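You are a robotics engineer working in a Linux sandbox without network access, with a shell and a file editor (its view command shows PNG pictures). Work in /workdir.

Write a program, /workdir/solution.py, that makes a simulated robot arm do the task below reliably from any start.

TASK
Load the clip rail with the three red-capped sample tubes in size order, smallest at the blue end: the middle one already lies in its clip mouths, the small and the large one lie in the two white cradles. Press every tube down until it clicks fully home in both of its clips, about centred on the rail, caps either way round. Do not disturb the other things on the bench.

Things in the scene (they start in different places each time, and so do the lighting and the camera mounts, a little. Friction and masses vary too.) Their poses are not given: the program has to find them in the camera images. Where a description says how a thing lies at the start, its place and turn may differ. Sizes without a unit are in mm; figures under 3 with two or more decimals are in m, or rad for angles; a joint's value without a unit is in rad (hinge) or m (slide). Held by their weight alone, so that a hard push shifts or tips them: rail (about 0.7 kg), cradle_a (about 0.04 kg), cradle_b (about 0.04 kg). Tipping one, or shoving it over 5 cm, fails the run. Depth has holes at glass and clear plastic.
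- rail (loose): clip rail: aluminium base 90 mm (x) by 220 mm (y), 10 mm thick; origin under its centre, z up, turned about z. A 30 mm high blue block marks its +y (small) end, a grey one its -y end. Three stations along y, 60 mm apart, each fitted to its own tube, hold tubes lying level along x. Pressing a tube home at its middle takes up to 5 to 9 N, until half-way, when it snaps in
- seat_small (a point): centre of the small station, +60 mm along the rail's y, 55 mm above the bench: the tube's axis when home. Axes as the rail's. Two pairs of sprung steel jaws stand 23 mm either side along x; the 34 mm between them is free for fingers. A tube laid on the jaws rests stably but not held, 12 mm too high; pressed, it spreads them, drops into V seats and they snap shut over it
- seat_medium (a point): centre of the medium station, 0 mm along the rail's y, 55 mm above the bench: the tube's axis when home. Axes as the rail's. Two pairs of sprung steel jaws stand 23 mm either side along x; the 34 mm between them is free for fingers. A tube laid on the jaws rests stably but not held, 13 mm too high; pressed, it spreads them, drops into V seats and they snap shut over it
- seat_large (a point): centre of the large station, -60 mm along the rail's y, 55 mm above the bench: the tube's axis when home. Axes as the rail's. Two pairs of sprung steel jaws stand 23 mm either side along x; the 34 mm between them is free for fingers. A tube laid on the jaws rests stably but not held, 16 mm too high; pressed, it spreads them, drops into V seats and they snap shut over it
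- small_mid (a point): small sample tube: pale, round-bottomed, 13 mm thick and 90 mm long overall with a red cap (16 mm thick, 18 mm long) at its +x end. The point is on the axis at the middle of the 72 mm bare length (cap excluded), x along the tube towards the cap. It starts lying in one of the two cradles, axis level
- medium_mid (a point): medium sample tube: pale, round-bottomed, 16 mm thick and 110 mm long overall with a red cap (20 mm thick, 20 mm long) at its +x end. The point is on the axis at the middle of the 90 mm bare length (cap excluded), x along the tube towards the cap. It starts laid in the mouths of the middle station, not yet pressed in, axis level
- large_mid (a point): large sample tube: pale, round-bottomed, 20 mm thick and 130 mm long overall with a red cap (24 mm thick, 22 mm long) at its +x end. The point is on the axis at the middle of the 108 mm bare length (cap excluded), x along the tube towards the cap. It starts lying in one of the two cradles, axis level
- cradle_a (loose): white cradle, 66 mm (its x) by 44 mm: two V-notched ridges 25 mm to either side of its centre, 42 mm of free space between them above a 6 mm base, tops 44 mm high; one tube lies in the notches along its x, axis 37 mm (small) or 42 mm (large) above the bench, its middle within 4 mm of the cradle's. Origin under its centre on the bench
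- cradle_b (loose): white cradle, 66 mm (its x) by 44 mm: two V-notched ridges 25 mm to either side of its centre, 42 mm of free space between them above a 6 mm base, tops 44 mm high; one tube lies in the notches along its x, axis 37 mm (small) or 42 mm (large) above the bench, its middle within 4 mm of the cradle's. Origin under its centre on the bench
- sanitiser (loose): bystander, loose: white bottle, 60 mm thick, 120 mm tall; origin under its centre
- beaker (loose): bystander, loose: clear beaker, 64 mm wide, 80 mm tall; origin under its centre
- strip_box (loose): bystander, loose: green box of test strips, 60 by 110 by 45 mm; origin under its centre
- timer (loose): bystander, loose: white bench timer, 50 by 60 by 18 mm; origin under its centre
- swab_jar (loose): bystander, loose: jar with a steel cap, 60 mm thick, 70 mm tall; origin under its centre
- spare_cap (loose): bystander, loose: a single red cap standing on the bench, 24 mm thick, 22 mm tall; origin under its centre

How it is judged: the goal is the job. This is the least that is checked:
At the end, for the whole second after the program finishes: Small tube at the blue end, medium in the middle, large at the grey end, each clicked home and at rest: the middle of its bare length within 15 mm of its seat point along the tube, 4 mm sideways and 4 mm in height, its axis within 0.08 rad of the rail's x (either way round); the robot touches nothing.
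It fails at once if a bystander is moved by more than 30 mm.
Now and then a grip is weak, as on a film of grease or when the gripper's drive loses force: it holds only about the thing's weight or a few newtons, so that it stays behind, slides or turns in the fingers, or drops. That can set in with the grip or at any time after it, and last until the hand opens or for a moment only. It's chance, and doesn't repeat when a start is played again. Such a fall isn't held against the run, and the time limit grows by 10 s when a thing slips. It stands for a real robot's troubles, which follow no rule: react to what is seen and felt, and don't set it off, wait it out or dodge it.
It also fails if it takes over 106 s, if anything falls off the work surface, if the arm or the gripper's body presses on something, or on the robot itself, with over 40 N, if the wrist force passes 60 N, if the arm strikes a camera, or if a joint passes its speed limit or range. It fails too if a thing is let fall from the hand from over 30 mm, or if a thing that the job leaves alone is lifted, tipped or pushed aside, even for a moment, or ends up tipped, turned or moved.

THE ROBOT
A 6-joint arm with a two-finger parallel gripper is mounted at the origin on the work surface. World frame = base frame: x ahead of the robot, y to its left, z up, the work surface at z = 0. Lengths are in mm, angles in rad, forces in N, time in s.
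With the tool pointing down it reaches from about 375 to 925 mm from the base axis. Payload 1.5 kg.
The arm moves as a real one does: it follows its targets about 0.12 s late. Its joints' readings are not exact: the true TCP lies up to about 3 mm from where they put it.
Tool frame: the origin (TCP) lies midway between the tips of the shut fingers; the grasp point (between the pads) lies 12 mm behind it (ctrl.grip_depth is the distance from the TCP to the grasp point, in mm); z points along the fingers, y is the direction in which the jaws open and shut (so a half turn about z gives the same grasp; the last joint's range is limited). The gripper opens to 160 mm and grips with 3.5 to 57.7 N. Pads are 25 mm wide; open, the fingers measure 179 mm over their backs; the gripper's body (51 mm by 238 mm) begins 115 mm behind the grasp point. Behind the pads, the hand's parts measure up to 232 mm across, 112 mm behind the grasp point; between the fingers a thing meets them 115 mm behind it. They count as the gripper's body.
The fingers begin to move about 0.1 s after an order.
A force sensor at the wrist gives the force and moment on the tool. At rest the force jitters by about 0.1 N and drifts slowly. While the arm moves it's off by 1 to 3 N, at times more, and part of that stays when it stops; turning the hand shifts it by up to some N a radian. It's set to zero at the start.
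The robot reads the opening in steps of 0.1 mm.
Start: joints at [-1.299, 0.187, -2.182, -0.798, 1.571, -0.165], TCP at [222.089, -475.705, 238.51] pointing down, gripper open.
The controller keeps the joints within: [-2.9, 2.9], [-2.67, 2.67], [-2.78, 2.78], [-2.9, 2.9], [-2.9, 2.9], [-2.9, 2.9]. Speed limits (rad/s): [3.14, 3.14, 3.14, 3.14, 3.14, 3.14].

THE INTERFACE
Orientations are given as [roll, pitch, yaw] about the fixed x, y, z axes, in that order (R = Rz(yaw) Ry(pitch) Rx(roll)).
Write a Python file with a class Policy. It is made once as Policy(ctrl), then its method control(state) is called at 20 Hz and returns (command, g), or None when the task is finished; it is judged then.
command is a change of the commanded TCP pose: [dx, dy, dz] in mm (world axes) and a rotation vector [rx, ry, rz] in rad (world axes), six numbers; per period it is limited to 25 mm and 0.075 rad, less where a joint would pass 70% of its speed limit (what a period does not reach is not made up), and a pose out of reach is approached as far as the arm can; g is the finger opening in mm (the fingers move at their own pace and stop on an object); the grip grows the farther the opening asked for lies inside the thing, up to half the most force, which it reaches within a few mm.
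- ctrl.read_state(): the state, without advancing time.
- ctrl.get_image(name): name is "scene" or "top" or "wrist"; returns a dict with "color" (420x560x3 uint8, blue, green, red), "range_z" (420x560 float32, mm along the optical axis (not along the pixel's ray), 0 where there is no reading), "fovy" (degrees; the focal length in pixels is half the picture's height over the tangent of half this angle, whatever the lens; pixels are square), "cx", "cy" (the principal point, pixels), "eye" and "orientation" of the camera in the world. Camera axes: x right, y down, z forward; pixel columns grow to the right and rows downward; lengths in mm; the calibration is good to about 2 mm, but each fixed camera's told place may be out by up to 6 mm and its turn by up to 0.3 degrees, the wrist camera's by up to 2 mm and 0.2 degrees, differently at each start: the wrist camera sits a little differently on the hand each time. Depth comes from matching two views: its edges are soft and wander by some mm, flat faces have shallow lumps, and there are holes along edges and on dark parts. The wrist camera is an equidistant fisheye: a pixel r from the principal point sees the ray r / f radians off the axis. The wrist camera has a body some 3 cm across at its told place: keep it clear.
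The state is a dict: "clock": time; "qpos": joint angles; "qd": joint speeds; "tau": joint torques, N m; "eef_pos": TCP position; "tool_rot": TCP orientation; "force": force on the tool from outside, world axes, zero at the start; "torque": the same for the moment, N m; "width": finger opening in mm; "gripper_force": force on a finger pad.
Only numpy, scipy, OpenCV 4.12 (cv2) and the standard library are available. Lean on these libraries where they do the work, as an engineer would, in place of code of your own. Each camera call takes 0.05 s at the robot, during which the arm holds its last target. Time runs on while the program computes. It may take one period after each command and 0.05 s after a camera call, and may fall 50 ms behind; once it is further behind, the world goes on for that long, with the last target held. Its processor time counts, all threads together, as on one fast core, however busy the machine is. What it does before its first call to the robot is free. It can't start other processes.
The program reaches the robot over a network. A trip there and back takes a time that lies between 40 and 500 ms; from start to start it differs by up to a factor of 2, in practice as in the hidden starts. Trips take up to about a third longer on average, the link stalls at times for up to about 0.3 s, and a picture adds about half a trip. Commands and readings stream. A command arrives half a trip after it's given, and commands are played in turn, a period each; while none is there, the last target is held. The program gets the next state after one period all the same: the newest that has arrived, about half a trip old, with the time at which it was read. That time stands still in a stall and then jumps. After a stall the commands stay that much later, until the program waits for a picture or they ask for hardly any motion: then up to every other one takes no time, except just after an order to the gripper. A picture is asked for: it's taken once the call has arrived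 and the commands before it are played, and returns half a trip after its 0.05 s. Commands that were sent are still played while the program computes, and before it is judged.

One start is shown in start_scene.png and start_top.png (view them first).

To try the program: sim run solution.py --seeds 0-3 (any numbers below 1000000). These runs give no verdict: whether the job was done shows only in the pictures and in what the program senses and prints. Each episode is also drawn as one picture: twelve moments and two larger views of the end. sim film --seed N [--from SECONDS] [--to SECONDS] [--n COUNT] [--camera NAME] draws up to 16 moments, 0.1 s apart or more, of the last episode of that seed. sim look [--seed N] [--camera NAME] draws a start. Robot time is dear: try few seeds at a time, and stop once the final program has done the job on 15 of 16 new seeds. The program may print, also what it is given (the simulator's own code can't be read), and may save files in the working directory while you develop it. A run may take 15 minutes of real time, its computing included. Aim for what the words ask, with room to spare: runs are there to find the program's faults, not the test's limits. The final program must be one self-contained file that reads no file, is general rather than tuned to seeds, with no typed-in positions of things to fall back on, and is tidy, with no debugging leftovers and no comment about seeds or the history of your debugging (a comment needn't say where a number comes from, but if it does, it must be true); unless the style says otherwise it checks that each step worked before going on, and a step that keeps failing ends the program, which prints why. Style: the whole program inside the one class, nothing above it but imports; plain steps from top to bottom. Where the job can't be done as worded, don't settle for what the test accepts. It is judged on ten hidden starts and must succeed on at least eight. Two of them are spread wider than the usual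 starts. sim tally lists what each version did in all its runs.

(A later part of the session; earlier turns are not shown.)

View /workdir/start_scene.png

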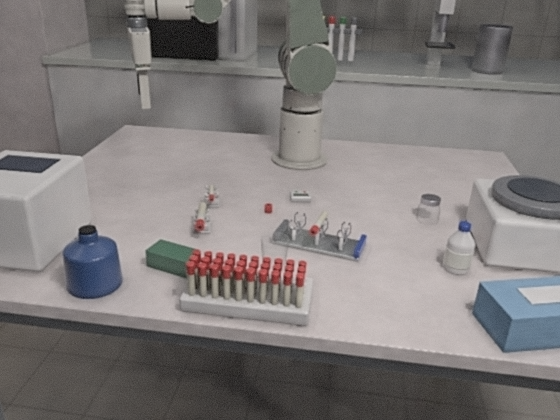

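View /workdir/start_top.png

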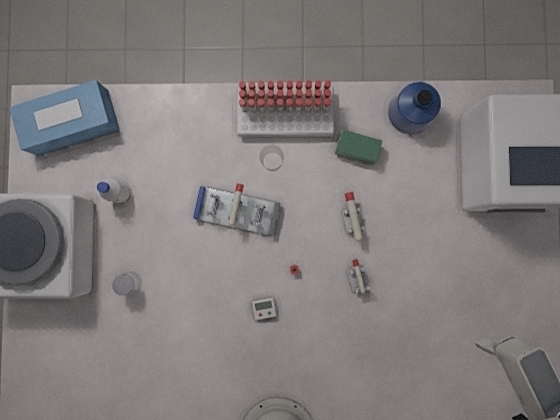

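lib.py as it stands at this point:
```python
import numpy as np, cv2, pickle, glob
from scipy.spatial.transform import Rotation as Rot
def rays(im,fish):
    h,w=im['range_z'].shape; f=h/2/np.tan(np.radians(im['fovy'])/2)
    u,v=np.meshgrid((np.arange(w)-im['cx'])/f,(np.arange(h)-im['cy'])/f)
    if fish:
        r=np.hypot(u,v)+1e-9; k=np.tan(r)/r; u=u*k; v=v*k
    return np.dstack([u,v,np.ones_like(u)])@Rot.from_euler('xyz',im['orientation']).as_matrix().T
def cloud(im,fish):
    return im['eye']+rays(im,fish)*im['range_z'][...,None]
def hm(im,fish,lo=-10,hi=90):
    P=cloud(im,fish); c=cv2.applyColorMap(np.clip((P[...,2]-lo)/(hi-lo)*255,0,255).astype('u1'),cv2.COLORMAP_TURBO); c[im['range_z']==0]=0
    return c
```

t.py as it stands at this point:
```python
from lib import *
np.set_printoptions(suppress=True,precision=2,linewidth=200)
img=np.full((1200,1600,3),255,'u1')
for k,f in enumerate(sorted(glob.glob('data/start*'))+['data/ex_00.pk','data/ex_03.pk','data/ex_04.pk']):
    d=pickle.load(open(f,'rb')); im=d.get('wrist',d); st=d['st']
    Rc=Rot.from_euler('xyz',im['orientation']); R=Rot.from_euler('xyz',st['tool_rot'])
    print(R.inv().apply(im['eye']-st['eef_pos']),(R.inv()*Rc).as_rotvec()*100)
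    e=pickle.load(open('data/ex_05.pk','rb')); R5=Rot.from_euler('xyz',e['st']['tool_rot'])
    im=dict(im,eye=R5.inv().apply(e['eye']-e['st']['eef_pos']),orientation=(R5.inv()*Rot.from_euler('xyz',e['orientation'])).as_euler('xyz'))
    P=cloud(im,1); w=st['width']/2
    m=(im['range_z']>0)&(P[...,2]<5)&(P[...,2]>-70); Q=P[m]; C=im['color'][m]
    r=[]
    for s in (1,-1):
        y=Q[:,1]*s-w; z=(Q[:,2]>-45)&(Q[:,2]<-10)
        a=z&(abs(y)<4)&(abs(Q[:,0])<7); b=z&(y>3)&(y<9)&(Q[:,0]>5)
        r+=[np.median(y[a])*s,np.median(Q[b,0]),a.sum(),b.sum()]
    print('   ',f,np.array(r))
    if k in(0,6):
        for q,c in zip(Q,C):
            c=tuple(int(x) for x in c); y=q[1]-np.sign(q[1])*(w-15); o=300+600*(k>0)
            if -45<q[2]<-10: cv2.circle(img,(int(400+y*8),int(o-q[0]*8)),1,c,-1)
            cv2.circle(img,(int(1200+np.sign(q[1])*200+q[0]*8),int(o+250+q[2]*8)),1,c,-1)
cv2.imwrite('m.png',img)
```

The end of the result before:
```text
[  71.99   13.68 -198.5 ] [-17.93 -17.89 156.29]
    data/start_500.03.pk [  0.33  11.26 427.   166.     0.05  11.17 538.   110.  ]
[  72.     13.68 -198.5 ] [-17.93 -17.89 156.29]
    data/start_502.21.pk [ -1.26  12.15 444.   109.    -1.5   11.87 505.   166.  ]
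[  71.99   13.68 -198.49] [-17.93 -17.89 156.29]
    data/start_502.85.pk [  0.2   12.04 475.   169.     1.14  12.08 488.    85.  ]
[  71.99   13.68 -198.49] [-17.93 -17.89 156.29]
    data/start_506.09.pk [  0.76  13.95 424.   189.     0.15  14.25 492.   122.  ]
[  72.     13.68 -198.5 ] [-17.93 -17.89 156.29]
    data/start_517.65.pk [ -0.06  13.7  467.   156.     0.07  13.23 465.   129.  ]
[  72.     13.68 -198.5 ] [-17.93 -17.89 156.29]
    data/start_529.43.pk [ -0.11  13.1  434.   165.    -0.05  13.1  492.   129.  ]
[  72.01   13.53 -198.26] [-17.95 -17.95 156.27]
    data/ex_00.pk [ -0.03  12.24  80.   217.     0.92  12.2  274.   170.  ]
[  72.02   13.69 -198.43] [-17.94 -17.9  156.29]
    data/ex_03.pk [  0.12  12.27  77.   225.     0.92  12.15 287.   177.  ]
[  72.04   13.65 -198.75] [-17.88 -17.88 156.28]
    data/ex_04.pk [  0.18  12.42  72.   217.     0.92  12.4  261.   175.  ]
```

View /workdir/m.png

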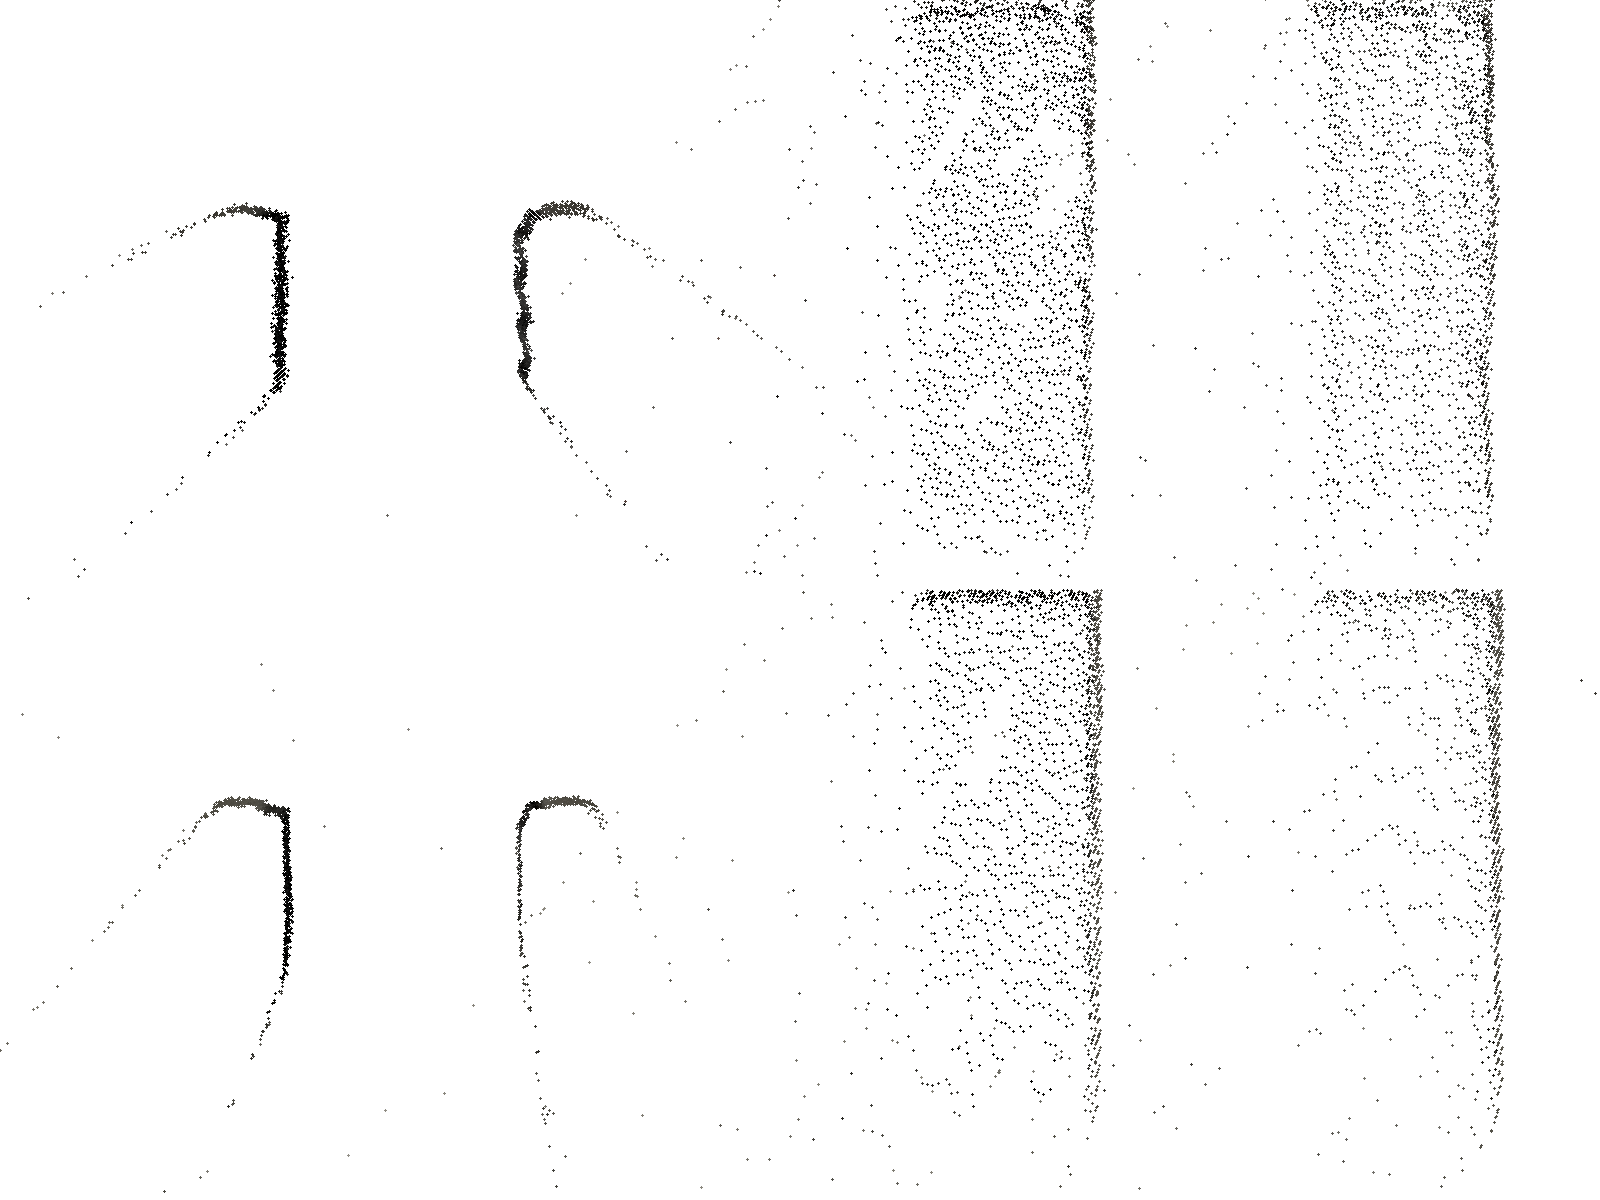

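```bash
cd /workdir; cat > solution.py <<'E'
from itertools import product
from types import SimpleNamespace

import cv2
import numpy as np
from scipy.ndimage import map_coordinates
from scipy.optimize import least_squares, minimize
from scipy.spatial.transform import Rotation


class Policy:
    """Lays each tube in its clip mouths, then presses it home with the shut fingertips.

    The top camera finds things roughly; the wrist camera measures them and checks every step.
    Steps that move the arm are generators that yield one command per period. Units: mm, rad, N, s.
    A tube's axis points towards its cap.
    """

    # In loading order. station: along the rail's y; proud: height over the seat when only laid in.
    TUBES = (
        SimpleNamespace(name="medium", radius=8.0, bare=90, cap_radius=10, cap_length=20, station=0, proud=13),
        SimpleNamespace(name="small", radius=6.5, bare=72, cap_radius=8, cap_length=18, station=60, proud=12),
        SimpleNamespace(name="large", radius=10.0, bare=108, cap_radius=12, cap_length=22, station=-60, proud=16),
    )
    SEAT_Z = 55.0
    TRAVEL_Z = 140.0    # the fingertips clear every bystander
    INSPECT_Z = 100.0   # the fingertips clear a tube lying in the clip mouths
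    OPEN = 46.0         # fits between neighbouring stations and leaves a tube in view
    WIDE = 160.0
    PAD_HALF = 12.5
    PERIOD = 0.05
    TRIES = 4
    UP = np.array([0.0, 0.0, 1.0])

    def __init__(self, ctrl):
        self.ctrl = ctrl
        self.state = None
        self.opening = self.WIDE
        self.target = None              # commanded TCP position
        self.target_rot = None          # commanded tool rotation
        self.park = None                # a place where the arm is out of the top camera's way
        self.camera_bias = np.zeros(3)  # error of the wrist camera's told place, tool axes
        self.overview = None            # latest top view
        self.rail = None
        self.seen = {}                  # latest pose of each tube, by name
        self.steps = self.job()

    def control(self, state):
        self.state = state
        try:
            return next(self.steps), self.opening
        except StopIteration:
            print("Done: all three tubes are home.")
        except RuntimeError as reason:
            print(f"Stopped: {reason}.")
        return None

    # ------------------------------------------------------------------ the job

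    def job(self):
        self.survey(self.TUBES)
        yield from self.wait(1.0)
        self.target, self.target_rot = self.tool_pose()
        self.park = self.target.copy()
        yield from self.travel(self.rail.centre, self.rail_yaw())
        self.calibrate_wrist_camera()
        for kind in self.TUBES:
            yield from self.load(kind)
        yield from self.check_rail()

    def survey(self, wanted):
        """Find the rail and the wanted tubes with the top camera."""
        for _ in range(self.TRIES):
            self.overview = self.look("top")
            self.rail = self.rail or self.find_rail(self.overview)
            tubes = self.find_tubes(self.overview)
            missing = [f"the {kind.name} tube" for kind in wanted if kind.name not in tubes]
            if self.rail and not missing:
                self.seen.update(tubes)
                return
        raise RuntimeError(f"the top camera does not show {' or '.join(missing) or 'the rail'}")

    def load(self, kind):
        """Look at the tube and do what it needs next, until it is home."""
        picks = presses = 0
        while True:
            tube, view = yield from self.locate(kind)
            if self.is_home(kind, tube):
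                print(f"The {kind.name} tube is home at {self.state['clock']:.1f} s.")
                return
            if self.is_laid_in(kind, tube):
                if presses == self.TRIES:
                    raise RuntimeError(f"the {kind.name} tube does not click home")
                yield from self.press(kind, tube, overtravel=1.5 + presses)
                presses += 1
            else:
                if picks == self.TRIES:
                    raise RuntimeError(f"the {kind.name} tube could not be brought to its clips")
                held = yield from self.pick(kind, tube, view)
                if held:
                    yield from self.deliver(kind, held)
                picks += 1

    def locate(self, kind):
        """Bring the open hand over the tube and measure it, at rest, from close by."""
        self.opening = self.OPEN
        for _ in range(2 * self.TRIES):
            last = self.seen[kind.name]
            at_rail = np.all(np.abs(self.rail.rot.inv().apply(last.mid - self.rail.centre)[:2]) < (60, 120))
            yaw = self.hand_yaw(last.mid, last.axis)
            if np.linalg.norm((last.mid - self.target)[:2]) > 25 or self.turn_to(yaw) > 0.3:
                yield from self.travel(last.mid, yaw)
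            else:
                yield from self.move([*last.mid[:2], max(self.INSPECT_Z, last.mid[2] + 30)], yaw)
                yield from self.settle()
            view = self.look("wrist")
            if at_rail:
                self.update_rail(view)
            tube = self.find_tubes(view).get(kind.name)
            if tube is None:
                print(f"The {kind.name} tube is not under the hand; searching the bench.")
                yield from self.move([*self.target[:2], self.park[2]], yaw)
                yield from self.move(self.park, self.azimuth(self.park))
                yield from self.settle()
                self.survey([kind])
                continue
            tube = self.seen[kind.name] = self.fit_tube(view, kind, tube)
            if np.linalg.norm((tube.mid - last.mid)[:2]) < 4 and abs(tube.axis @ last.axis) > 0.97:
                return tube, view
        raise RuntimeError(f"the {kind.name} tube is not seen lying still")

    def pick(self, kind, tube, view):
        """Grip and lift the tube. Returns its pose in tool axes, or None if the grip failed."""
        tips, self.opening = self.plan_grasp(view, kind, tube)
        yaw = self.hand_yaw(tube.mid, tube.axis)
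        yield from self.move(tips + 30 * self.UP, yaw)
        yield from self.settle(1.2)
        held = None
        if (yield from self.move(tips, yaw, speed=60, force_limit=10)):
            yield from self.wait(0.3)
            self.opening = 0.0
            yield from self.wait(0.8)
            if self.is_holding(kind):
                held = self.to_tool(tube)
        if held is None:
            print(f"No good grip on the {kind.name} tube.")
            self.opening = max(self.opening, 2 * kind.radius + 8)
            yield from self.wait(0.4)
        yield from self.move([*tips[:2], self.TRAVEL_Z], yaw, speed=200)
        return held

    def deliver(self, kind, held):
        """Carry the tube to its station and lay it in the clip mouths, unless it slips on the way."""
        yield from self.settle()
        held = self.see_in_hand(self.look("wrist"), kind, held)
        if self.is_holding(kind) and self.sits_well(held):
            yield from self.move([*self.seat(kind)[:2], self.TRAVEL_Z], self.rail_yaw(), carrying=kind)
            yield from self.settle()
            if self.is_holding(kind):
                view = self.look("wrist")
                self.update_rail(view)
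                held = self.see_in_hand(view, kind, held)
        if not self.is_holding(kind):
            print(f"The {kind.name} tube slipped out of the fingers.")
            self.seen[kind.name] = self.tube_at_fingers()
        elif not self.sits_well(held):
            print(f"The {kind.name} tube is askew in the fingers; setting it down to grip it again.")
            yield from self.set_down(kind, held)
        else:
            yield from self.lay_in(kind, held)

    def lay_in(self, kind, held):
        """Lower the tube level onto the jaws, with the fingers between them, and let go."""
        yaw, pitch = self.rail_yaw(), -self.droop(held)
        offset = self.tool_rotation(yaw, pitch).apply(held.mid * [1, 0, 1])
        along = self.rail.rot.apply([1, 0, 0])
        # The fingers have little play between the jaws, so the tube takes the rest of any offset.
        offset += along * (np.clip(offset @ along, -1.5, 1.5) - offset @ along)
        tips = self.seat(kind) + (kind.proud - 0.5) * self.UP - offset
        yield from self.move(tips + 14 * self.UP, yaw, pitch)
        yield from self.settle(0.8)
        yield from self.move(tips, yaw, pitch, speed=30, force_limit=8)
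        yield from self.wait(0.3)
        yield from self.release(kind)
        yield from self.move(tips + 25 * self.UP, yaw, pitch)

    def set_down(self, kind, held):
        """Touch the tube's low end on a free patch of bench and let it pivot flat in a light grip."""
        droop = self.droop(held)
        low_side = 1 if droop > 0 else -1
        cap_is_low = low_side * held.axis[0] > 0
        low_end = held.mid + held.axis * (kind.bare / 2 + kind.cap_length if cap_is_low else -kind.bare / 2)
        spot = self.free_spot()
        yaw, pitch = self.azimuth(spot), -np.clip(droop / 2, -0.6, 0.6)
        yield from self.move([*self.target[:2], self.TRAVEL_Z + max(low_end[2] - 20, 0)], yaw)
        yield from self.move([*spot[:2], self.target[2]], yaw)
        yield from self.settle()
        spot[2] = self.look("wrist").bench_z
        contact = spot + self.tool_rotation(yaw).apply([low_side * np.linalg.norm(low_end), 0, 0])
        tips = contact + kind.cap_radius * np.cos(droop + pitch) * self.UP
        tips -= self.tool_rotation(yaw, pitch).apply(low_end)
        tips[2] = max(tips[2], spot[2] + 8)
        yield from self.move(tips + 20 * self.UP, yaw, pitch)
        yield from self.wait(0.3)
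        yield from self.move(tips, yaw, pitch, speed=40, force_limit=6)
        self.opening = self.state["width"] - 0.5
        yield from self.move(spot + 3 * self.UP, yaw, speed=60, force_limit=20)
        yield from self.wait(0.3)
        yield from self.release(kind)

    def release(self, kind):
        self.seen[kind.name] = self.tube_at_fingers()
        self.opening = 2 * kind.radius + 14
        yield from self.wait(0.4)

    def press(self, kind, tube, overtravel):
        """Push the tube through the jaws and onto its seats with the shut fingertips."""
        home = self.seat(kind) + kind.radius * self.UP
        yaw = self.rail_yaw()
        self.opening = 0.0
        yield from self.wait(0.3)
        yield from self.move([*home[:2], tube.mid[2] + kind.radius + 5], yaw, speed=120)
        yield from self.settle(0.8)
        yield from self.move(home - overtravel * self.UP, yaw, speed=20, force_limit=20)
        yield from self.wait(0.4)
        yield from self.move(home + 20 * self.UP, yaw)

    def check_rail(self):
        """Stand clear and see all three tubes home in one picture."""
        yield from self.travel(self.rail.centre, self.rail_yaw())
        self.opening = self.WIDE
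        yield from self.wait(0.7)
        for _ in range(self.TRIES):
            view = self.look("wrist")
            self.update_rail(view)
            tubes = self.find_tubes(view)
            loose = [kind.name for kind in self.TUBES if kind.name not in tubes
                     or not self.is_home(kind, self.fit_tube(view, kind, tubes[kind.name]))]
            if not loose:
                return
        raise RuntimeError(f"not seen home in the last check: {', '.join(loose)}")

    # ------------------------------------------------------------------ checks and geometry

    def seat(self, kind):
        return self.rail.centre + self.rail.rot.apply([0, kind.station, self.SEAT_Z])

    def seat_error(self, kind, tube):
        """How far the tube is from home: along, sideways, in height, and in angle."""
        offset, axis = self.rail.rot.inv().apply([tube.mid - self.seat(kind), tube.axis])
        return np.abs([*offset, np.hypot(axis[1], axis[2])])

    def is_home(self, kind, tube):
        return np.all(self.seat_error(kind, tube) < (12, 3, 3, 0.06))

    def is_laid_in(self, kind, tube):
        return np.all(self.seat_error(kind, tube) < (10, 4, kind.proud + 4, 0.4))

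    def is_holding(self, kind):
        return abs(self.state["width"] - 2 * kind.radius) < 5

    def sits_well(self, held):
        """Can the tube go into the clips the way it lies in the fingers?"""
        return abs(self.droop(held)) < 0.3 and abs(held.mid[0]) < 6.5

    @staticmethod
    def droop(held):
        """The angle by which the held tube's camera-side end hangs down."""
        return np.arcsin(held.axis[2]) * (1 if held.axis[0] >= 0 else -1)

    @staticmethod
    def azimuth(vector):
        return np.arctan2(vector[1], vector[0])

    @staticmethod
    def unit(vectors):
        return vectors / np.linalg.norm(vectors, axis=-1, keepdims=True)

    @staticmethod
    def tool_rotation(yaw, pitch=0.0):
        return Rotation.from_euler("xyz", [np.pi, pitch, yaw])

    def hand_yaw(self, place, axis):
        """The yaw that lines the pads up with the axis and keeps the last joint near mid range."""
        outward = self.azimuth(place)
        return outward + (self.azimuth(axis) - outward + np.pi / 2) % np.pi - np.pi / 2

    def rail_yaw(self):
        return self.hand_yaw(self.rail.centre, self.rail.rot.apply([1, 0, 0]))

    def turn_to(self, yaw):
        return (self.tool_rotation(yaw) * self.target_rot.inv()).magnitude()

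    def tool_pose(self):
        state = self.ctrl.read_state()
        return np.array(state["eef_pos"]), Rotation.from_euler("xyz", state["tool_rot"])

    def to_tool(self, tube):
        position, rot = self.tool_pose()
        return SimpleNamespace(mid=rot.inv().apply(tube.mid - position), axis=rot.inv().apply(tube.axis))

    def tube_at_fingers(self):
        return SimpleNamespace(mid=self.target.copy(), axis=self.unit(self.target_rot.apply([1, 0, 0]) * [1, 1, 0]))

    def plan_grasp(self, view, kind, tube):
        """The fingertip position and opening, nearest the tube's middle, with room for both fingers."""
        frame = Rotation.from_euler("z", self.azimuth(tube.axis))
        near = view.points[np.linalg.norm(view.points[..., :2] - tube.mid[:2], axis=-1) < 70]
        near = near[(near[:, 2] > view.bench_z + 4) & (near[:, 2] < tube.mid[2] + 60)]
        near = near[near[:, 2] < self.target[2] - 25]
        x, y, z = frame.inv().apply(near - tube.mid).T
        options = []
        for shift, gap, depth in product(np.arange(-24, 25, 3), (11, 7, 4), (self.ctrl.grip_depth, 5)):
            tips = tube.mid + shift * tube.axis - depth * self.UP
            tips[2] = max(tips[2], view.bench_z + 2.5)
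            under_fingers = (np.abs(x - shift) < self.PAD_HALF + 1) & (np.abs(np.abs(y) - kind.radius - gap - 5) < 6)
            in_the_way = np.count_nonzero(under_fingers & (z > tips[2] - tube.mid[2] - 1))
            options.append((in_the_way + 4 * abs(shift) - 3 * gap - 3 * depth, tips, 2 * (kind.radius + gap)))
        return min(options, key=lambda option: option[0])[1:]

    def free_spot(self):
        """The nearest place in easy reach with bare bench all round."""
        view = self.overview
        bare = cv2.medianBlur((np.abs(view.height) < 8).astype(np.uint8), 5)
        room = cv2.distanceTransform(bare, cv2.DIST_L2, 5) * view.eye[2] / view.focal
        reach = np.linalg.norm(view.points[..., :2], axis=-1)
        usable = (reach > 430) & (reach < 750)
        spots = view.points[usable & (room >= min(100, room[usable].max()))]
        return spots[np.argmin(np.linalg.norm(spots - self.target, axis=1))].astype(float)

    # ------------------------------------------------------------------ motion

    def wait(self, seconds):
        for _ in range(round(seconds / self.PERIOD)):
            yield np.zeros(6)

    def step_to(self, position, rot):
        command = np.r_[position - self.target, (rot * self.target_rot.inv()).as_rotvec()]
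        self.target, self.target_rot = position, rot
        return command

    def move(self, position, yaw, pitch=0.0, speed=450.0, force_limit=np.inf, carrying=None):
        """A minimum-jerk move, swung round the base. False if a force or a lost tube cut it short."""
        start = np.r_[np.hypot(*self.target[:2]), self.azimuth(self.target), self.target[2],
                      (self.target_rot * self.tool_rotation(0.0)).as_euler("xyz")]
        end = np.r_[np.hypot(*position[:2]), self.azimuth(position), position[2], 0.0, pitch, yaw]
        distance, angle = np.linalg.norm(position - self.target), np.linalg.norm((end - start)[3:])
        seconds = max(1.9 * distance / speed, np.sqrt(distance / 170), 1.5 * angle, np.sqrt(angle), 0.1)
        force = self.state["force"]
        for t in np.linspace(0, 1, int(seconds / self.PERIOD) + 2)[1:]:
            radius, azimuth, z, *angles = start + (end - start) * t ** 3 * (10 - 15 * t + 6 * t * t)
            yield self.step_to(np.array([radius * np.cos(azimuth), radius * np.sin(azimuth), z]),
                               Rotation.from_euler("xyz", angles) * self.tool_rotation(0.0))
            if np.linalg.norm(self.state["force"] - force) > force_limit:
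                # The target runs ahead of the arm: take it back up to where the contact was felt.
                lead = np.clip(self.state["eef_pos"][2] - z, 0, 20)
                for _ in range(2):
                    yield self.step_to(self.target + lead / 2 * self.UP, self.target_rot)
                return False
            if carrying and not self.is_holding(carrying):
                return False
        return True

    def settle(self, tolerance=3.0):
        """Wait until the arm is at rest on its target, making up for any motion that was left out."""
        for _ in range(self.TRIES):
            for _ in range(30):
                miss = np.linalg.norm(self.state["eef_pos"] - self.target)
                if miss < tolerance and np.abs(self.state["qd"]).max() < 0.02:
                    return
                yield np.zeros(6)
            goal, (_, pitch, yaw) = self.target, self.target_rot.as_euler("xyz")
            self.target, self.target_rot = self.tool_pose()
            if not (yield from self.move(goal, yaw, pitch, speed=40, force_limit=10)):
                break
        raise RuntimeError(f"the arm does not reach {np.round(goal)}")

    def travel(self, place, yaw):
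        """Rise to travel height, then cross to above the place."""
        if self.target[2] < self.TRAVEL_Z - 1:
            yield from self.move([*self.target[:2], self.TRAVEL_Z], self.target_rot.as_euler("xyz")[2])
        yield from self.move([*place[:2], self.TRAVEL_Z], yaw)
        yield from self.settle()

    # ------------------------------------------------------------------ vision

    def look(self, camera):
        """Take a picture and turn it into world points, heights over the bench and colour maps."""
        image = self.ctrl.get_image(camera)
        depth = np.where(image["range_z"] > 0, image["range_z"], cv2.medianBlur(image["range_z"], 3))
        depth[depth <= 0] = np.nan
        rows, cols = np.indices(depth.shape, dtype=np.float32)
        view = SimpleNamespace(
            fisheye=camera == "wrist", eye=np.array(image["eye"]), depth=depth, cx=image["cx"], cy=image["cy"],
            rot=Rotation.from_euler("xyz", image["orientation"]).as_matrix(),
            focal=float(depth.shape[0] / 2 / np.tan(np.radians(image["fovy"]) / 2)))
        u, v = (cols - float(view.cx)) / view.focal, (rows - float(view.cy)) / view.focal
        if view.fisheye:
            view.eye -= self.target_rot.apply(self.camera_bias)
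            angle = np.hypot(u, v) + 1e-6
            u, v = np.tan(angle) / angle * np.array([u, v])
        view.rays = np.dstack([u, v, np.ones_like(u)]) @ view.rot.T.astype(np.float32)
        view.points = view.eye.astype(np.float32) + view.rays * depth[..., None]

        # The bench gives the zero of height and the colour of the light.
        points, colours = view.points[::6, ::6].reshape(-1, 3), image["color"][::6, ::6].reshape(-1, 3)
        design, plane = np.c_[points[:, :2], np.ones(len(points))], np.zeros(3)
        for band in (20, 8, 4):
            bench = np.abs(points[:, 2] - design @ plane) < band
            plane = np.linalg.lstsq(design[bench], points[bench, 2], rcond=None)[0]
        view.height = view.points @ np.float32([-plane[0], -plane[1], 1]) - float(plane[2])
        view.bench_z = plane @ [*(self.target if view.fisheye else view.eye)[:2], 1]
        balanced = cv2.GaussianBlur(image["color"].astype(np.float32), (3, 3), 0.7)
        blue, green, red = cv2.split(balanced / np.median(colours[bench], axis=0).astype(np.float32))
        view.red = red > 1.5 * np.maximum(green, blue) + 0.05
        view.blue = blue > 1.4 * red + 0.05
        view.yellow = np.clip((np.minimum(red, green) - blue) / (green + 0.05) / 0.1, 0, 1)
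        return view

    @staticmethod
    def sample(view, layer, points):
        """The values of an image layer at the pixels where world points appear."""
        x, y, z = np.moveaxis((points - view.eye) @ view.rot, -1, 0)
        off_axis = np.hypot(x, y) + 1e-9
        scale = view.focal * (np.arctan2(off_axis, z) / off_axis if view.fisheye else 1 / z)
        return map_coordinates(layer, [view.cy + y * scale, view.cx + x * scale], order=1, cval=np.nan)

    @staticmethod
    def blobs(view, mask, least, most):
        """The world points of each patch of the mask whose area, in square mm, is in the range."""
        count, labels, boxes, _ = cv2.connectedComponentsWithStats((mask & (view.depth > 0)).astype(np.uint8))
        for label in range(1, count):
            left, top, width, height, pixels = boxes[label]
            box = np.s_[top:top + height, left:left + width]
            patch = labels[box] == label
            if pixels > 10 and least < pixels * (np.median(view.depth[box][patch]) / view.focal) ** 2 < most:
                yield view.points[box][patch]

    def calibrate_wrist_camera(self):
        """Compare the open fingers' front and inner faces, as seen, with where they are known to be."""
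        for _ in range(self.TRIES):
            view = self.look("wrist")
            position, rot = self.tool_pose()
            x, y, _ = rot.inv().apply(view.points[np.abs(view.points[..., 2] - position[2] - 28) < 17] - position).T
            errors = []
            for side in (1, -1):
                outward = side * y - self.state["width"] / 2
                inner, front = (np.abs(outward) < 4) & (np.abs(x) < 7), (np.abs(outward - 6) < 3) & (x > 5)
                if min(inner.sum(), front.sum()) > 20:
                    errors.append([np.median(x[front]) - self.PAD_HALF, side * np.median(outward[inner]), 0])
            if len(errors) == 2:
                self.camera_bias = np.mean(errors, axis=0)
                return
        raise RuntimeError("the wrist camera does not show the fingers")

    def rail_contrast(self, view, x, y, yaw):
        """From 0 to 1: how clearly the height steps down across the outline of a rail at this pose."""
        across = np.array([0.7, 2.0, 3.5, 5.0]) * np.array([-1, 1])[:, None, None]
        sides = np.broadcast_arrays(45 + across, np.linspace(-88, 88, 30)[:, None], 10.0)
        ends = np.broadcast_arrays(np.linspace(-38, 38, 15)[:, None], 109 + across, 30.0)
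        half = np.concatenate([np.stack(sides, -1), np.stack(ends, -1)], axis=1)
        outline = np.concatenate([half, half * [-1, -1, 1]], axis=1)
        points = outline @ Rotation.from_euler("z", yaw).as_matrix().T + [x, y, view.bench_z]
        heights, top = self.sample(view, view.height, points), outline[0, ..., 2]
        inside, outside = np.clip(heights / top, 0, 1)
        return np.where(np.all(heights < top + 10, axis=0), inside - outside, 0).mean()

    def fit_rail(self, view, guess):
        """Refine a guess of the rail's (x, y, yaw); None if no rail is there."""
        simplex = guess + np.vstack([np.zeros(3), np.diag([3, 3, 0.03])])
        fit = minimize(lambda pose: -self.rail_contrast(view, *pose), guess, method="Nelder-Mead",
                       options={"initial_simplex": simplex, "xatol": 0.1, "fatol": 1e-3})
        if -fit.fun < 0.3:
            return None
        return SimpleNamespace(centre=np.r_[fit.x[:2], view.bench_z], rot=Rotation.from_euler("z", fit.x[2]))

    def find_rail(self, view):
        """Try the rail's outline in every direction from each low blue block."""
        guesses = []
        for block in self.blobs(view, view.blue, 500, 4000):
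            top = block[np.abs(block[:, 2] - view.bench_z - 28) < 8]
            if len(top) > len(block) / 4:
                *direction, x, y = cv2.fitLine(np.ascontiguousarray(top[:, :2]), cv2.DIST_L2, 0, 0.01, 0.01).ravel()
                for flip, turn in product((0, np.pi), np.linspace(-0.15, 0.15, 11)):
                    yaw = self.azimuth(direction) + flip + turn
                    guesses.append(np.array([x + 102 * np.sin(yaw), y - 102 * np.cos(yaw), yaw]))
        if not guesses:
            return None
        return self.fit_rail(view, max(guesses, key=lambda pose: self.rail_contrast(view, *pose)))

    def update_rail(self, view):
        """Measure the rail afresh; where it is hidden, its last pose stands."""
        self.rail = self.find_rail(view) or self.rail

    def find_caps(self, view):
        """A point on the visible surface of each red patch of about a cap's size."""
        for patch in self.blobs(view, view.red, 100, 1600):
            yield patch[patch[:, 2] > np.percentile(patch[:, 2], 90) - 14].mean(axis=0)

    def find_tubes(self, view):
        """Rough poses by name: a tube is a narrow ridge running from a red cap to a yellowish end."""
        yaw, tilt = (grid.ravel() for grid in np.meshgrid(np.radians(np.arange(0, 360, 3)), np.arange(-6, 7) / 10))
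        axes = np.c_[np.cos(yaw) * np.cos(tilt), np.sin(yaw) * np.cos(tilt), np.sin(tilt)]
        tubes = []
        for surface in self.find_caps(view):
            if 5 < surface[2] - view.bench_z < 110 and np.hypot(*surface[:2]) < 950:
                tubes.append(max((self.match_tube(view, kind, surface, axes) for kind in self.TUBES),
                                 key=lambda tube: tube.score))
        return {tube.name: tube for tube in sorted(tubes, key=lambda tube: tube.score) if tube.score > 0.2}

    def match_tube(self, view, kind, surface, axes):
        """The best of the axes for a tube of this kind whose cap shows at the surface point."""
        cap = surface + 0.8 * kind.cap_radius * self.unit(surface - view.eye)
        length = kind.cap_length / 2 + kind.bare
        stations = np.r_[np.linspace(kind.cap_length / 2 + 4, length - 6, 10), length + 5, length + 10]
        line = cap - axes[:, None] * stations[:, None]
        depth = self.sample(view, view.depth, line)
        misfit = depth + kind.radius - (line - view.eye) @ view.rot[:, 2]
        present = np.nan_to_num(np.exp(-(misfit / 7) ** 2))
        best = np.argsort(-present[:, :10].mean(axis=1))[:60]
        axes, line, depth, present = axes[best], line[best], depth[best], present[best]
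        aside = (kind.radius + 6) * self.unit(np.cross(axes, self.UP))[:, None]
        flanks = np.fmin(*self.sample(view, view.depth, np.array([line + aside, line - aside])))
        ridge = present * np.nan_to_num(np.clip((flanks - depth) / kind.radius, 0, 1))
        yellow = present * np.nan_to_num(self.sample(view, view.yellow, line))
        scores = ridge[:, :10].mean(axis=1) * yellow[:, 7:10].mean(axis=1) * (1 - ridge[:, 10:].mean(axis=1))
        axis = axes[np.argmax(scores)]
        return SimpleNamespace(name=kind.name, score=scores.max(), axis=axis,
                               mid=cap - axis * (kind.cap_length + kind.bare) / 2)

    def fit_tube(self, view, kind, tube):
        """Refine a pose: fit a cylinder to the depth, then slide it along to meet the red of the cap."""
        to_cap = (kind.bare + kind.cap_length) / 2
        mid, axis = tube.mid, tube.axis
        points = view.points[::2].reshape(-1, 3)
        points = points[np.linalg.norm(points - mid.astype(np.float32), axis=1) < to_cap + 20]
        for band in (6.0, 2.5):
            along = (points - mid) @ axis
            radial = points - mid - np.outer(along, axis)
            on_cap = np.abs(along - to_cap) < kind.cap_length / 2 - 3
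            radius = np.where(on_cap, kind.cap_radius, kind.radius)
            side = self.unit(np.cross(axis, view.eye - mid))
            normals = np.array([side, np.cross(side, axis)])
            use = ((on_cap | (np.abs(along) < kind.bare / 2 - kind.radius)) & (radial @ normals[1] > 0.4 * radius)
                   & (np.linalg.norm(radial, axis=1) < radius + band))
            if use.sum() < 30:
                break

            def misfit(change):
                offsets = np.cross(points[use] - mid - change[:2] @ normals, self.unit(axis + change[2:] @ normals))
                return np.linalg.norm(offsets, axis=1) - radius[use]

            change = least_squares(misfit, np.zeros(4), loss="soft_l1", f_scale=0.5, x_scale="jac", max_nfev=12).x
            mid, axis = mid + change[:2] @ normals, self.unit(axis + change[2:] @ normals)
            rays = self.unit(view.rays[view.red])
            miss = np.linalg.norm(np.cross(rays, mid + to_cap * axis - view.eye), axis=1)
            rays = rays[miss < np.hypot(kind.cap_radius, kind.cap_length / 2) + 3]
            if len(rays):
                reach = np.linalg.lstsq(np.c_[axis, -rays.mean(axis=0)], view.eye - mid, rcond=None)[0][0]
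                mid = mid + (reach - to_cap) * axis
        return SimpleNamespace(mid=mid, axis=axis)

    def see_in_hand(self, view, kind, held):
        """The held tube's pose in tool axes, from its cap; unchanged if it was gripped with the cap out of view."""
        if held.axis[0] < 0:
            return held
        position, rot = self.tool_pose()
        to_cap = (kind.bare + kind.cap_length) / 2
        pivot = np.array([0, 0, -self.ctrl.grip_depth])
        for surface in self.find_caps(view):
            cap = surface + 0.8 * kind.cap_radius * self.unit(surface - view.eye)
            arm = rot.inv().apply(cap - position) - pivot
            if abs(arm[1]) < 8 and np.linalg.norm(arm) < kind.bare + kind.cap_length / 2:
                axis = rot.apply(self.unit(np.array([max(arm[0], 1.0), 0, arm[2]])))
                tube = SimpleNamespace(mid=cap - to_cap * axis, axis=axis)
                return self.to_tool(self.fit_tube(view, kind, tube) if arm[0] > 30 else tube)
        # With its cap out of sight, the tube has swung heavy end down under the fingers.
        return SimpleNamespace(mid=pivot, axis=self.UP)
E
cat > t.py <<'E'
from lib import *
import time
from solution import Policy
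np.set_printoptions(suppress=True,precision=2,linewidth=200)
class C:
    grip_depth=11.5
    def get_image(s,n): return s.im
    def read_state(s): return s.st
def load(f,cam=None):
    d=pickle.load(open(f,'rb')); c=C(); c.st=d['st']; cam=d.get('cam','top' if 'top' in d else 'wrist'); c.im=d.get('top',d)
    p=Policy(c); p.state=c.st; p.target,p.target_rot=p.tool_pose()
    return p,p.look(cam)
if __name__=='__main__':
  import sys
  for f in sys.argv[1:]:
    t0=time.process_time(); p,v=load(f); t1=time.process_time()
    r=p.rail=p.find_rail(v); t2=time.process_time()
    m=p.match_tube; S=[]
    p.match_tube=lambda *a:(S.append(m(*a)),S[-1])[1]
    T=p.find_tubes(v); t3=time.process_time()
    print(f,'t',np.diff([t0,t1,t2,t3]), r and (r.centre,round(r.rot.as_rotvec()[2],3),round(p.rail_contrast(v,*r.centre[:2],r.rot.as_rotvec()[2]),2)))
    print('   ',*np.array([s.score for s in S]).reshape(-1,3))
    for k in p.TUBES:
        if k.name in T:
            t=T[k.name]; g=None
            if v.fisheye: t=p.fit_tube(v,k,t); g=p.plan_grasp(v,k,t); g=(g[0]-t.mid,g[1])
            print('   ',k.name,t.mid,t.axis,r and p.seat_error(k,t),g)
E
python3 t.py data/start* data/ex*
```

```text
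data/start_500.03.pk t [0.03 0.02 0.07] (array([507.65, 132.36,   4.92]), np.float64(-0.286), np.float64(0.43))
    [0.01 0.01 0.01] [0.02 0.03 0.01] [0.01 0.02 0.01] [0.01 0.02 0.03] [0.03 0.04 0.01] [0.04 0.03 0.01] [0.02 0.04 0.01] [0.02 0.03 0.02] [0.02 0.02 0.02] [0.01 0.01 0.  ] [0.43 0.31 0.12] [0.48 0.6  0.66] [0.13 0.62 0.  ] [0. 0. 0.]
    medium [506.18 130.65  71.91] [ 0.97 -0.26  0.  ] [ 0.93  2.06 11.99  0.02] None
    small [ 499.82 -374.02   37.82] [ 0.74 -0.67  0.  ] [135.22 548.06  22.1    0.43] None
    large [ 478.43 -112.06   45.91] [ 0.84 -0.54  0.  ] [ 40.86 182.75  14.02   0.29] None
data/start_502.21.pk t [0.02 0.01 0.06] (array([511.39, 190.01,  -2.48]), np.float64(0.25), np.float64(0.46))
    [0.03 0.04 0.02] [0.04 0.04 0.02] [0.06 0.03 0.02] [0.05 0.04 0.02] [0.06 0.02 0.03] [0.05 0.03 0.03] [0.03 0.03 0.03] [0.03 0.03 0.04] [0.52 0.38 0.15] [0.31 0.35 0.67] [0.11 0.48 0.  ] [0. 0. 0.]
    medium [509.07 190.05  64.82] [0.97 0.26 0.  ] [ 2.24  0.62 12.29  0.01] None
    small [ 426.9  -350.65   29.74] [ 0.78 -0.63  0.  ] [215.65 562.93  22.78   0.8 ] None
    large [ 488.29 -155.51   38.6 ] [0.99 0.1  0.  ] [107.89 269.05  13.93   0.14] None
data/start_502.85.pk t [0.01 0.01 0.05] (array([458.74, 150.36,   5.22]), np.float64(-0.336), np.float64(0.44))
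    [0.01 0.   0.01] [0.01 0.   0.01] [0.01 0.01 0.01] [0.01 0.   0.02] [0.01 0.   0.01] [0.01 0.01 0.  ] [0.   0.   0.01] [0.3  0.29 0.38] [0.32 0.18 0.12] [0.08 0.37 0.01] [0.   0.01 0.  ]
    medium [453.55 157.15  63.41] [ 0.91 -0.4   0.1 ] [7.13 4.7  3.18 0.13] None
    small [ 432.53 -313.01   41.19] [ 0.99 -0.16  0.  ] [127.93 506.13  19.03   0.18] None
    large [ 612.93 -207.43   46.91] [ 0.99 -0.16  0.  ] [263.47 227.    13.31   0.18] None
data/start_506.09.pk t [0.01 0.01 0.02] (array([614.76, 187.27,  -0.37]), np.float64(-0.151), np.float64(0.42))
    [0.01 0.01 0.02] [0.44 0.35 0.12] [0.56 0.28 0.52] [0. 0. 0.]
    medium [ 536.96 -387.97   41.84] [ 0.99 -0.1   0.  ] [  9.66 580.4   12.79   0.05] None
data/start_517.65.pk t [0.01 0.01 0.07] (array([556.03, 251.85,  -6.29]), np.float64(-0.283), np.float64(0.43))
    [0.02 0.02 0.03] [0.02 0.02 0.01] [0.01 0.03 0.01] [0.01 0.02 0.01] [0.02 0.02 0.01] [0.02 0.04 0.02] [0.02 0.02 0.01] [0.01 0.02 0.01] [0.02 0.01 0.02] [0.01 0.01 0.02] [0.39 0.37 0.14] [0.1  0.48 0.  ] [0.26 0.67 0.4 ] [0.  0.  0.2]
    medium [560.86 253.57  59.96] [ 0.95 -0.31  0.  ] [ 4.16  3.   11.25  0.03] None
    small [466.44 -98.69  36.23] [1. 0. 0.] [ 11.68 421.62  12.48   0.28] None
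    large [ 411.16 -101.01   25.68] [-0.95  0.05 -0.3 ] [ 40.75 319.25  23.03   0.37] None
data/start_529.43.pk t [0.01 0.01 0.06] (array([430.09, 209.01,   0.12]), np.float64(0.042), np.float64(0.42))
    [0.03 0.01 0.03] [0.02 0.01 0.03] [0.01 0.03 0.01] [0.02 0.02 0.01] [0.01 0.01 0.02] [0.01 0.01 0.02] [0.01 0.02 0.02] [0.01 0.02 0.01] [0.01 0.01 0.01] [0.02 0.02 0.02] [0.3  0.34 0.5 ] [0.3  0.16 0.08] [0. 0. 0.]
    medium [434.07 209.87  67.82] [0.99 0.1  0.  ] [ 4.01  0.69 12.7   0.06] None
    large [ 561.67 -142.91   41.19] [0.91 0.41 0.  ] [116.51 297.19  13.93   0.37] None
data/ex_00.pk t [0.01 0.   0.01] None
    [0.14 0.55 0.  ] [0. 0. 0.]
    small [ 433.15 -310.9    38.16] [ 0.98 -0.18 -0.  ] None (array([  0. ,   0. , -11.5]), 35.0)
data/ex_01.pk t [0.01 0.   0.01] None
    [0.14 0.56 0.02] [0. 0. 0.]
    small [ 433.02 -311.12   38.16] [ 0.98 -0.18 -0.  ] None (array([  0. ,   0. , -11.5]), 35.0)
data/ex_02.pk t [0.01 0.   0.01] None
    [0.47 0.51 0.63]
    large [ 611.62 -206.58   42.84] [ 0.99 -0.13 -0.  ] None (array([  0. ,   0. , -11.5]), 42.0)
data/ex_03.pk t [0.01 0.01 0.01] (array([454.3 , 152.61,   1.75]), np.float64(-0.329), np.float64(0.59))
    [0.   0.01 0.  ] [0.66 0.47 0.19]
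    medium [449.35 154.35  69.75] [ 0.95 -0.32 -0.01] [ 5.24  0.05 13.    0.01] (array([  0. ,   0. , -11.5]), 38.0)
data/ex_04.pk t [0.01 0.01 0.01] (array([454.37, 152.89,   1.66]), np.float64(-0.336), np.float64(0.57))
    [0. 0. 0.] [0.63 0.56 0.16]
    medium [449.19 154.15  69.73] [ 0.95 -0.32 -0.01] [ 5.31  0.52 13.07  0.01] (array([  0. ,   0. , -11.5]), 38.0)
data/ex_05.pk t [0.01 0.01 0.01] (array([454.51, 152.46,   1.63]), np.float64(-0.329), np.float64(0.62))
    [0. 0. 0.] [0. 0. 0.]
```

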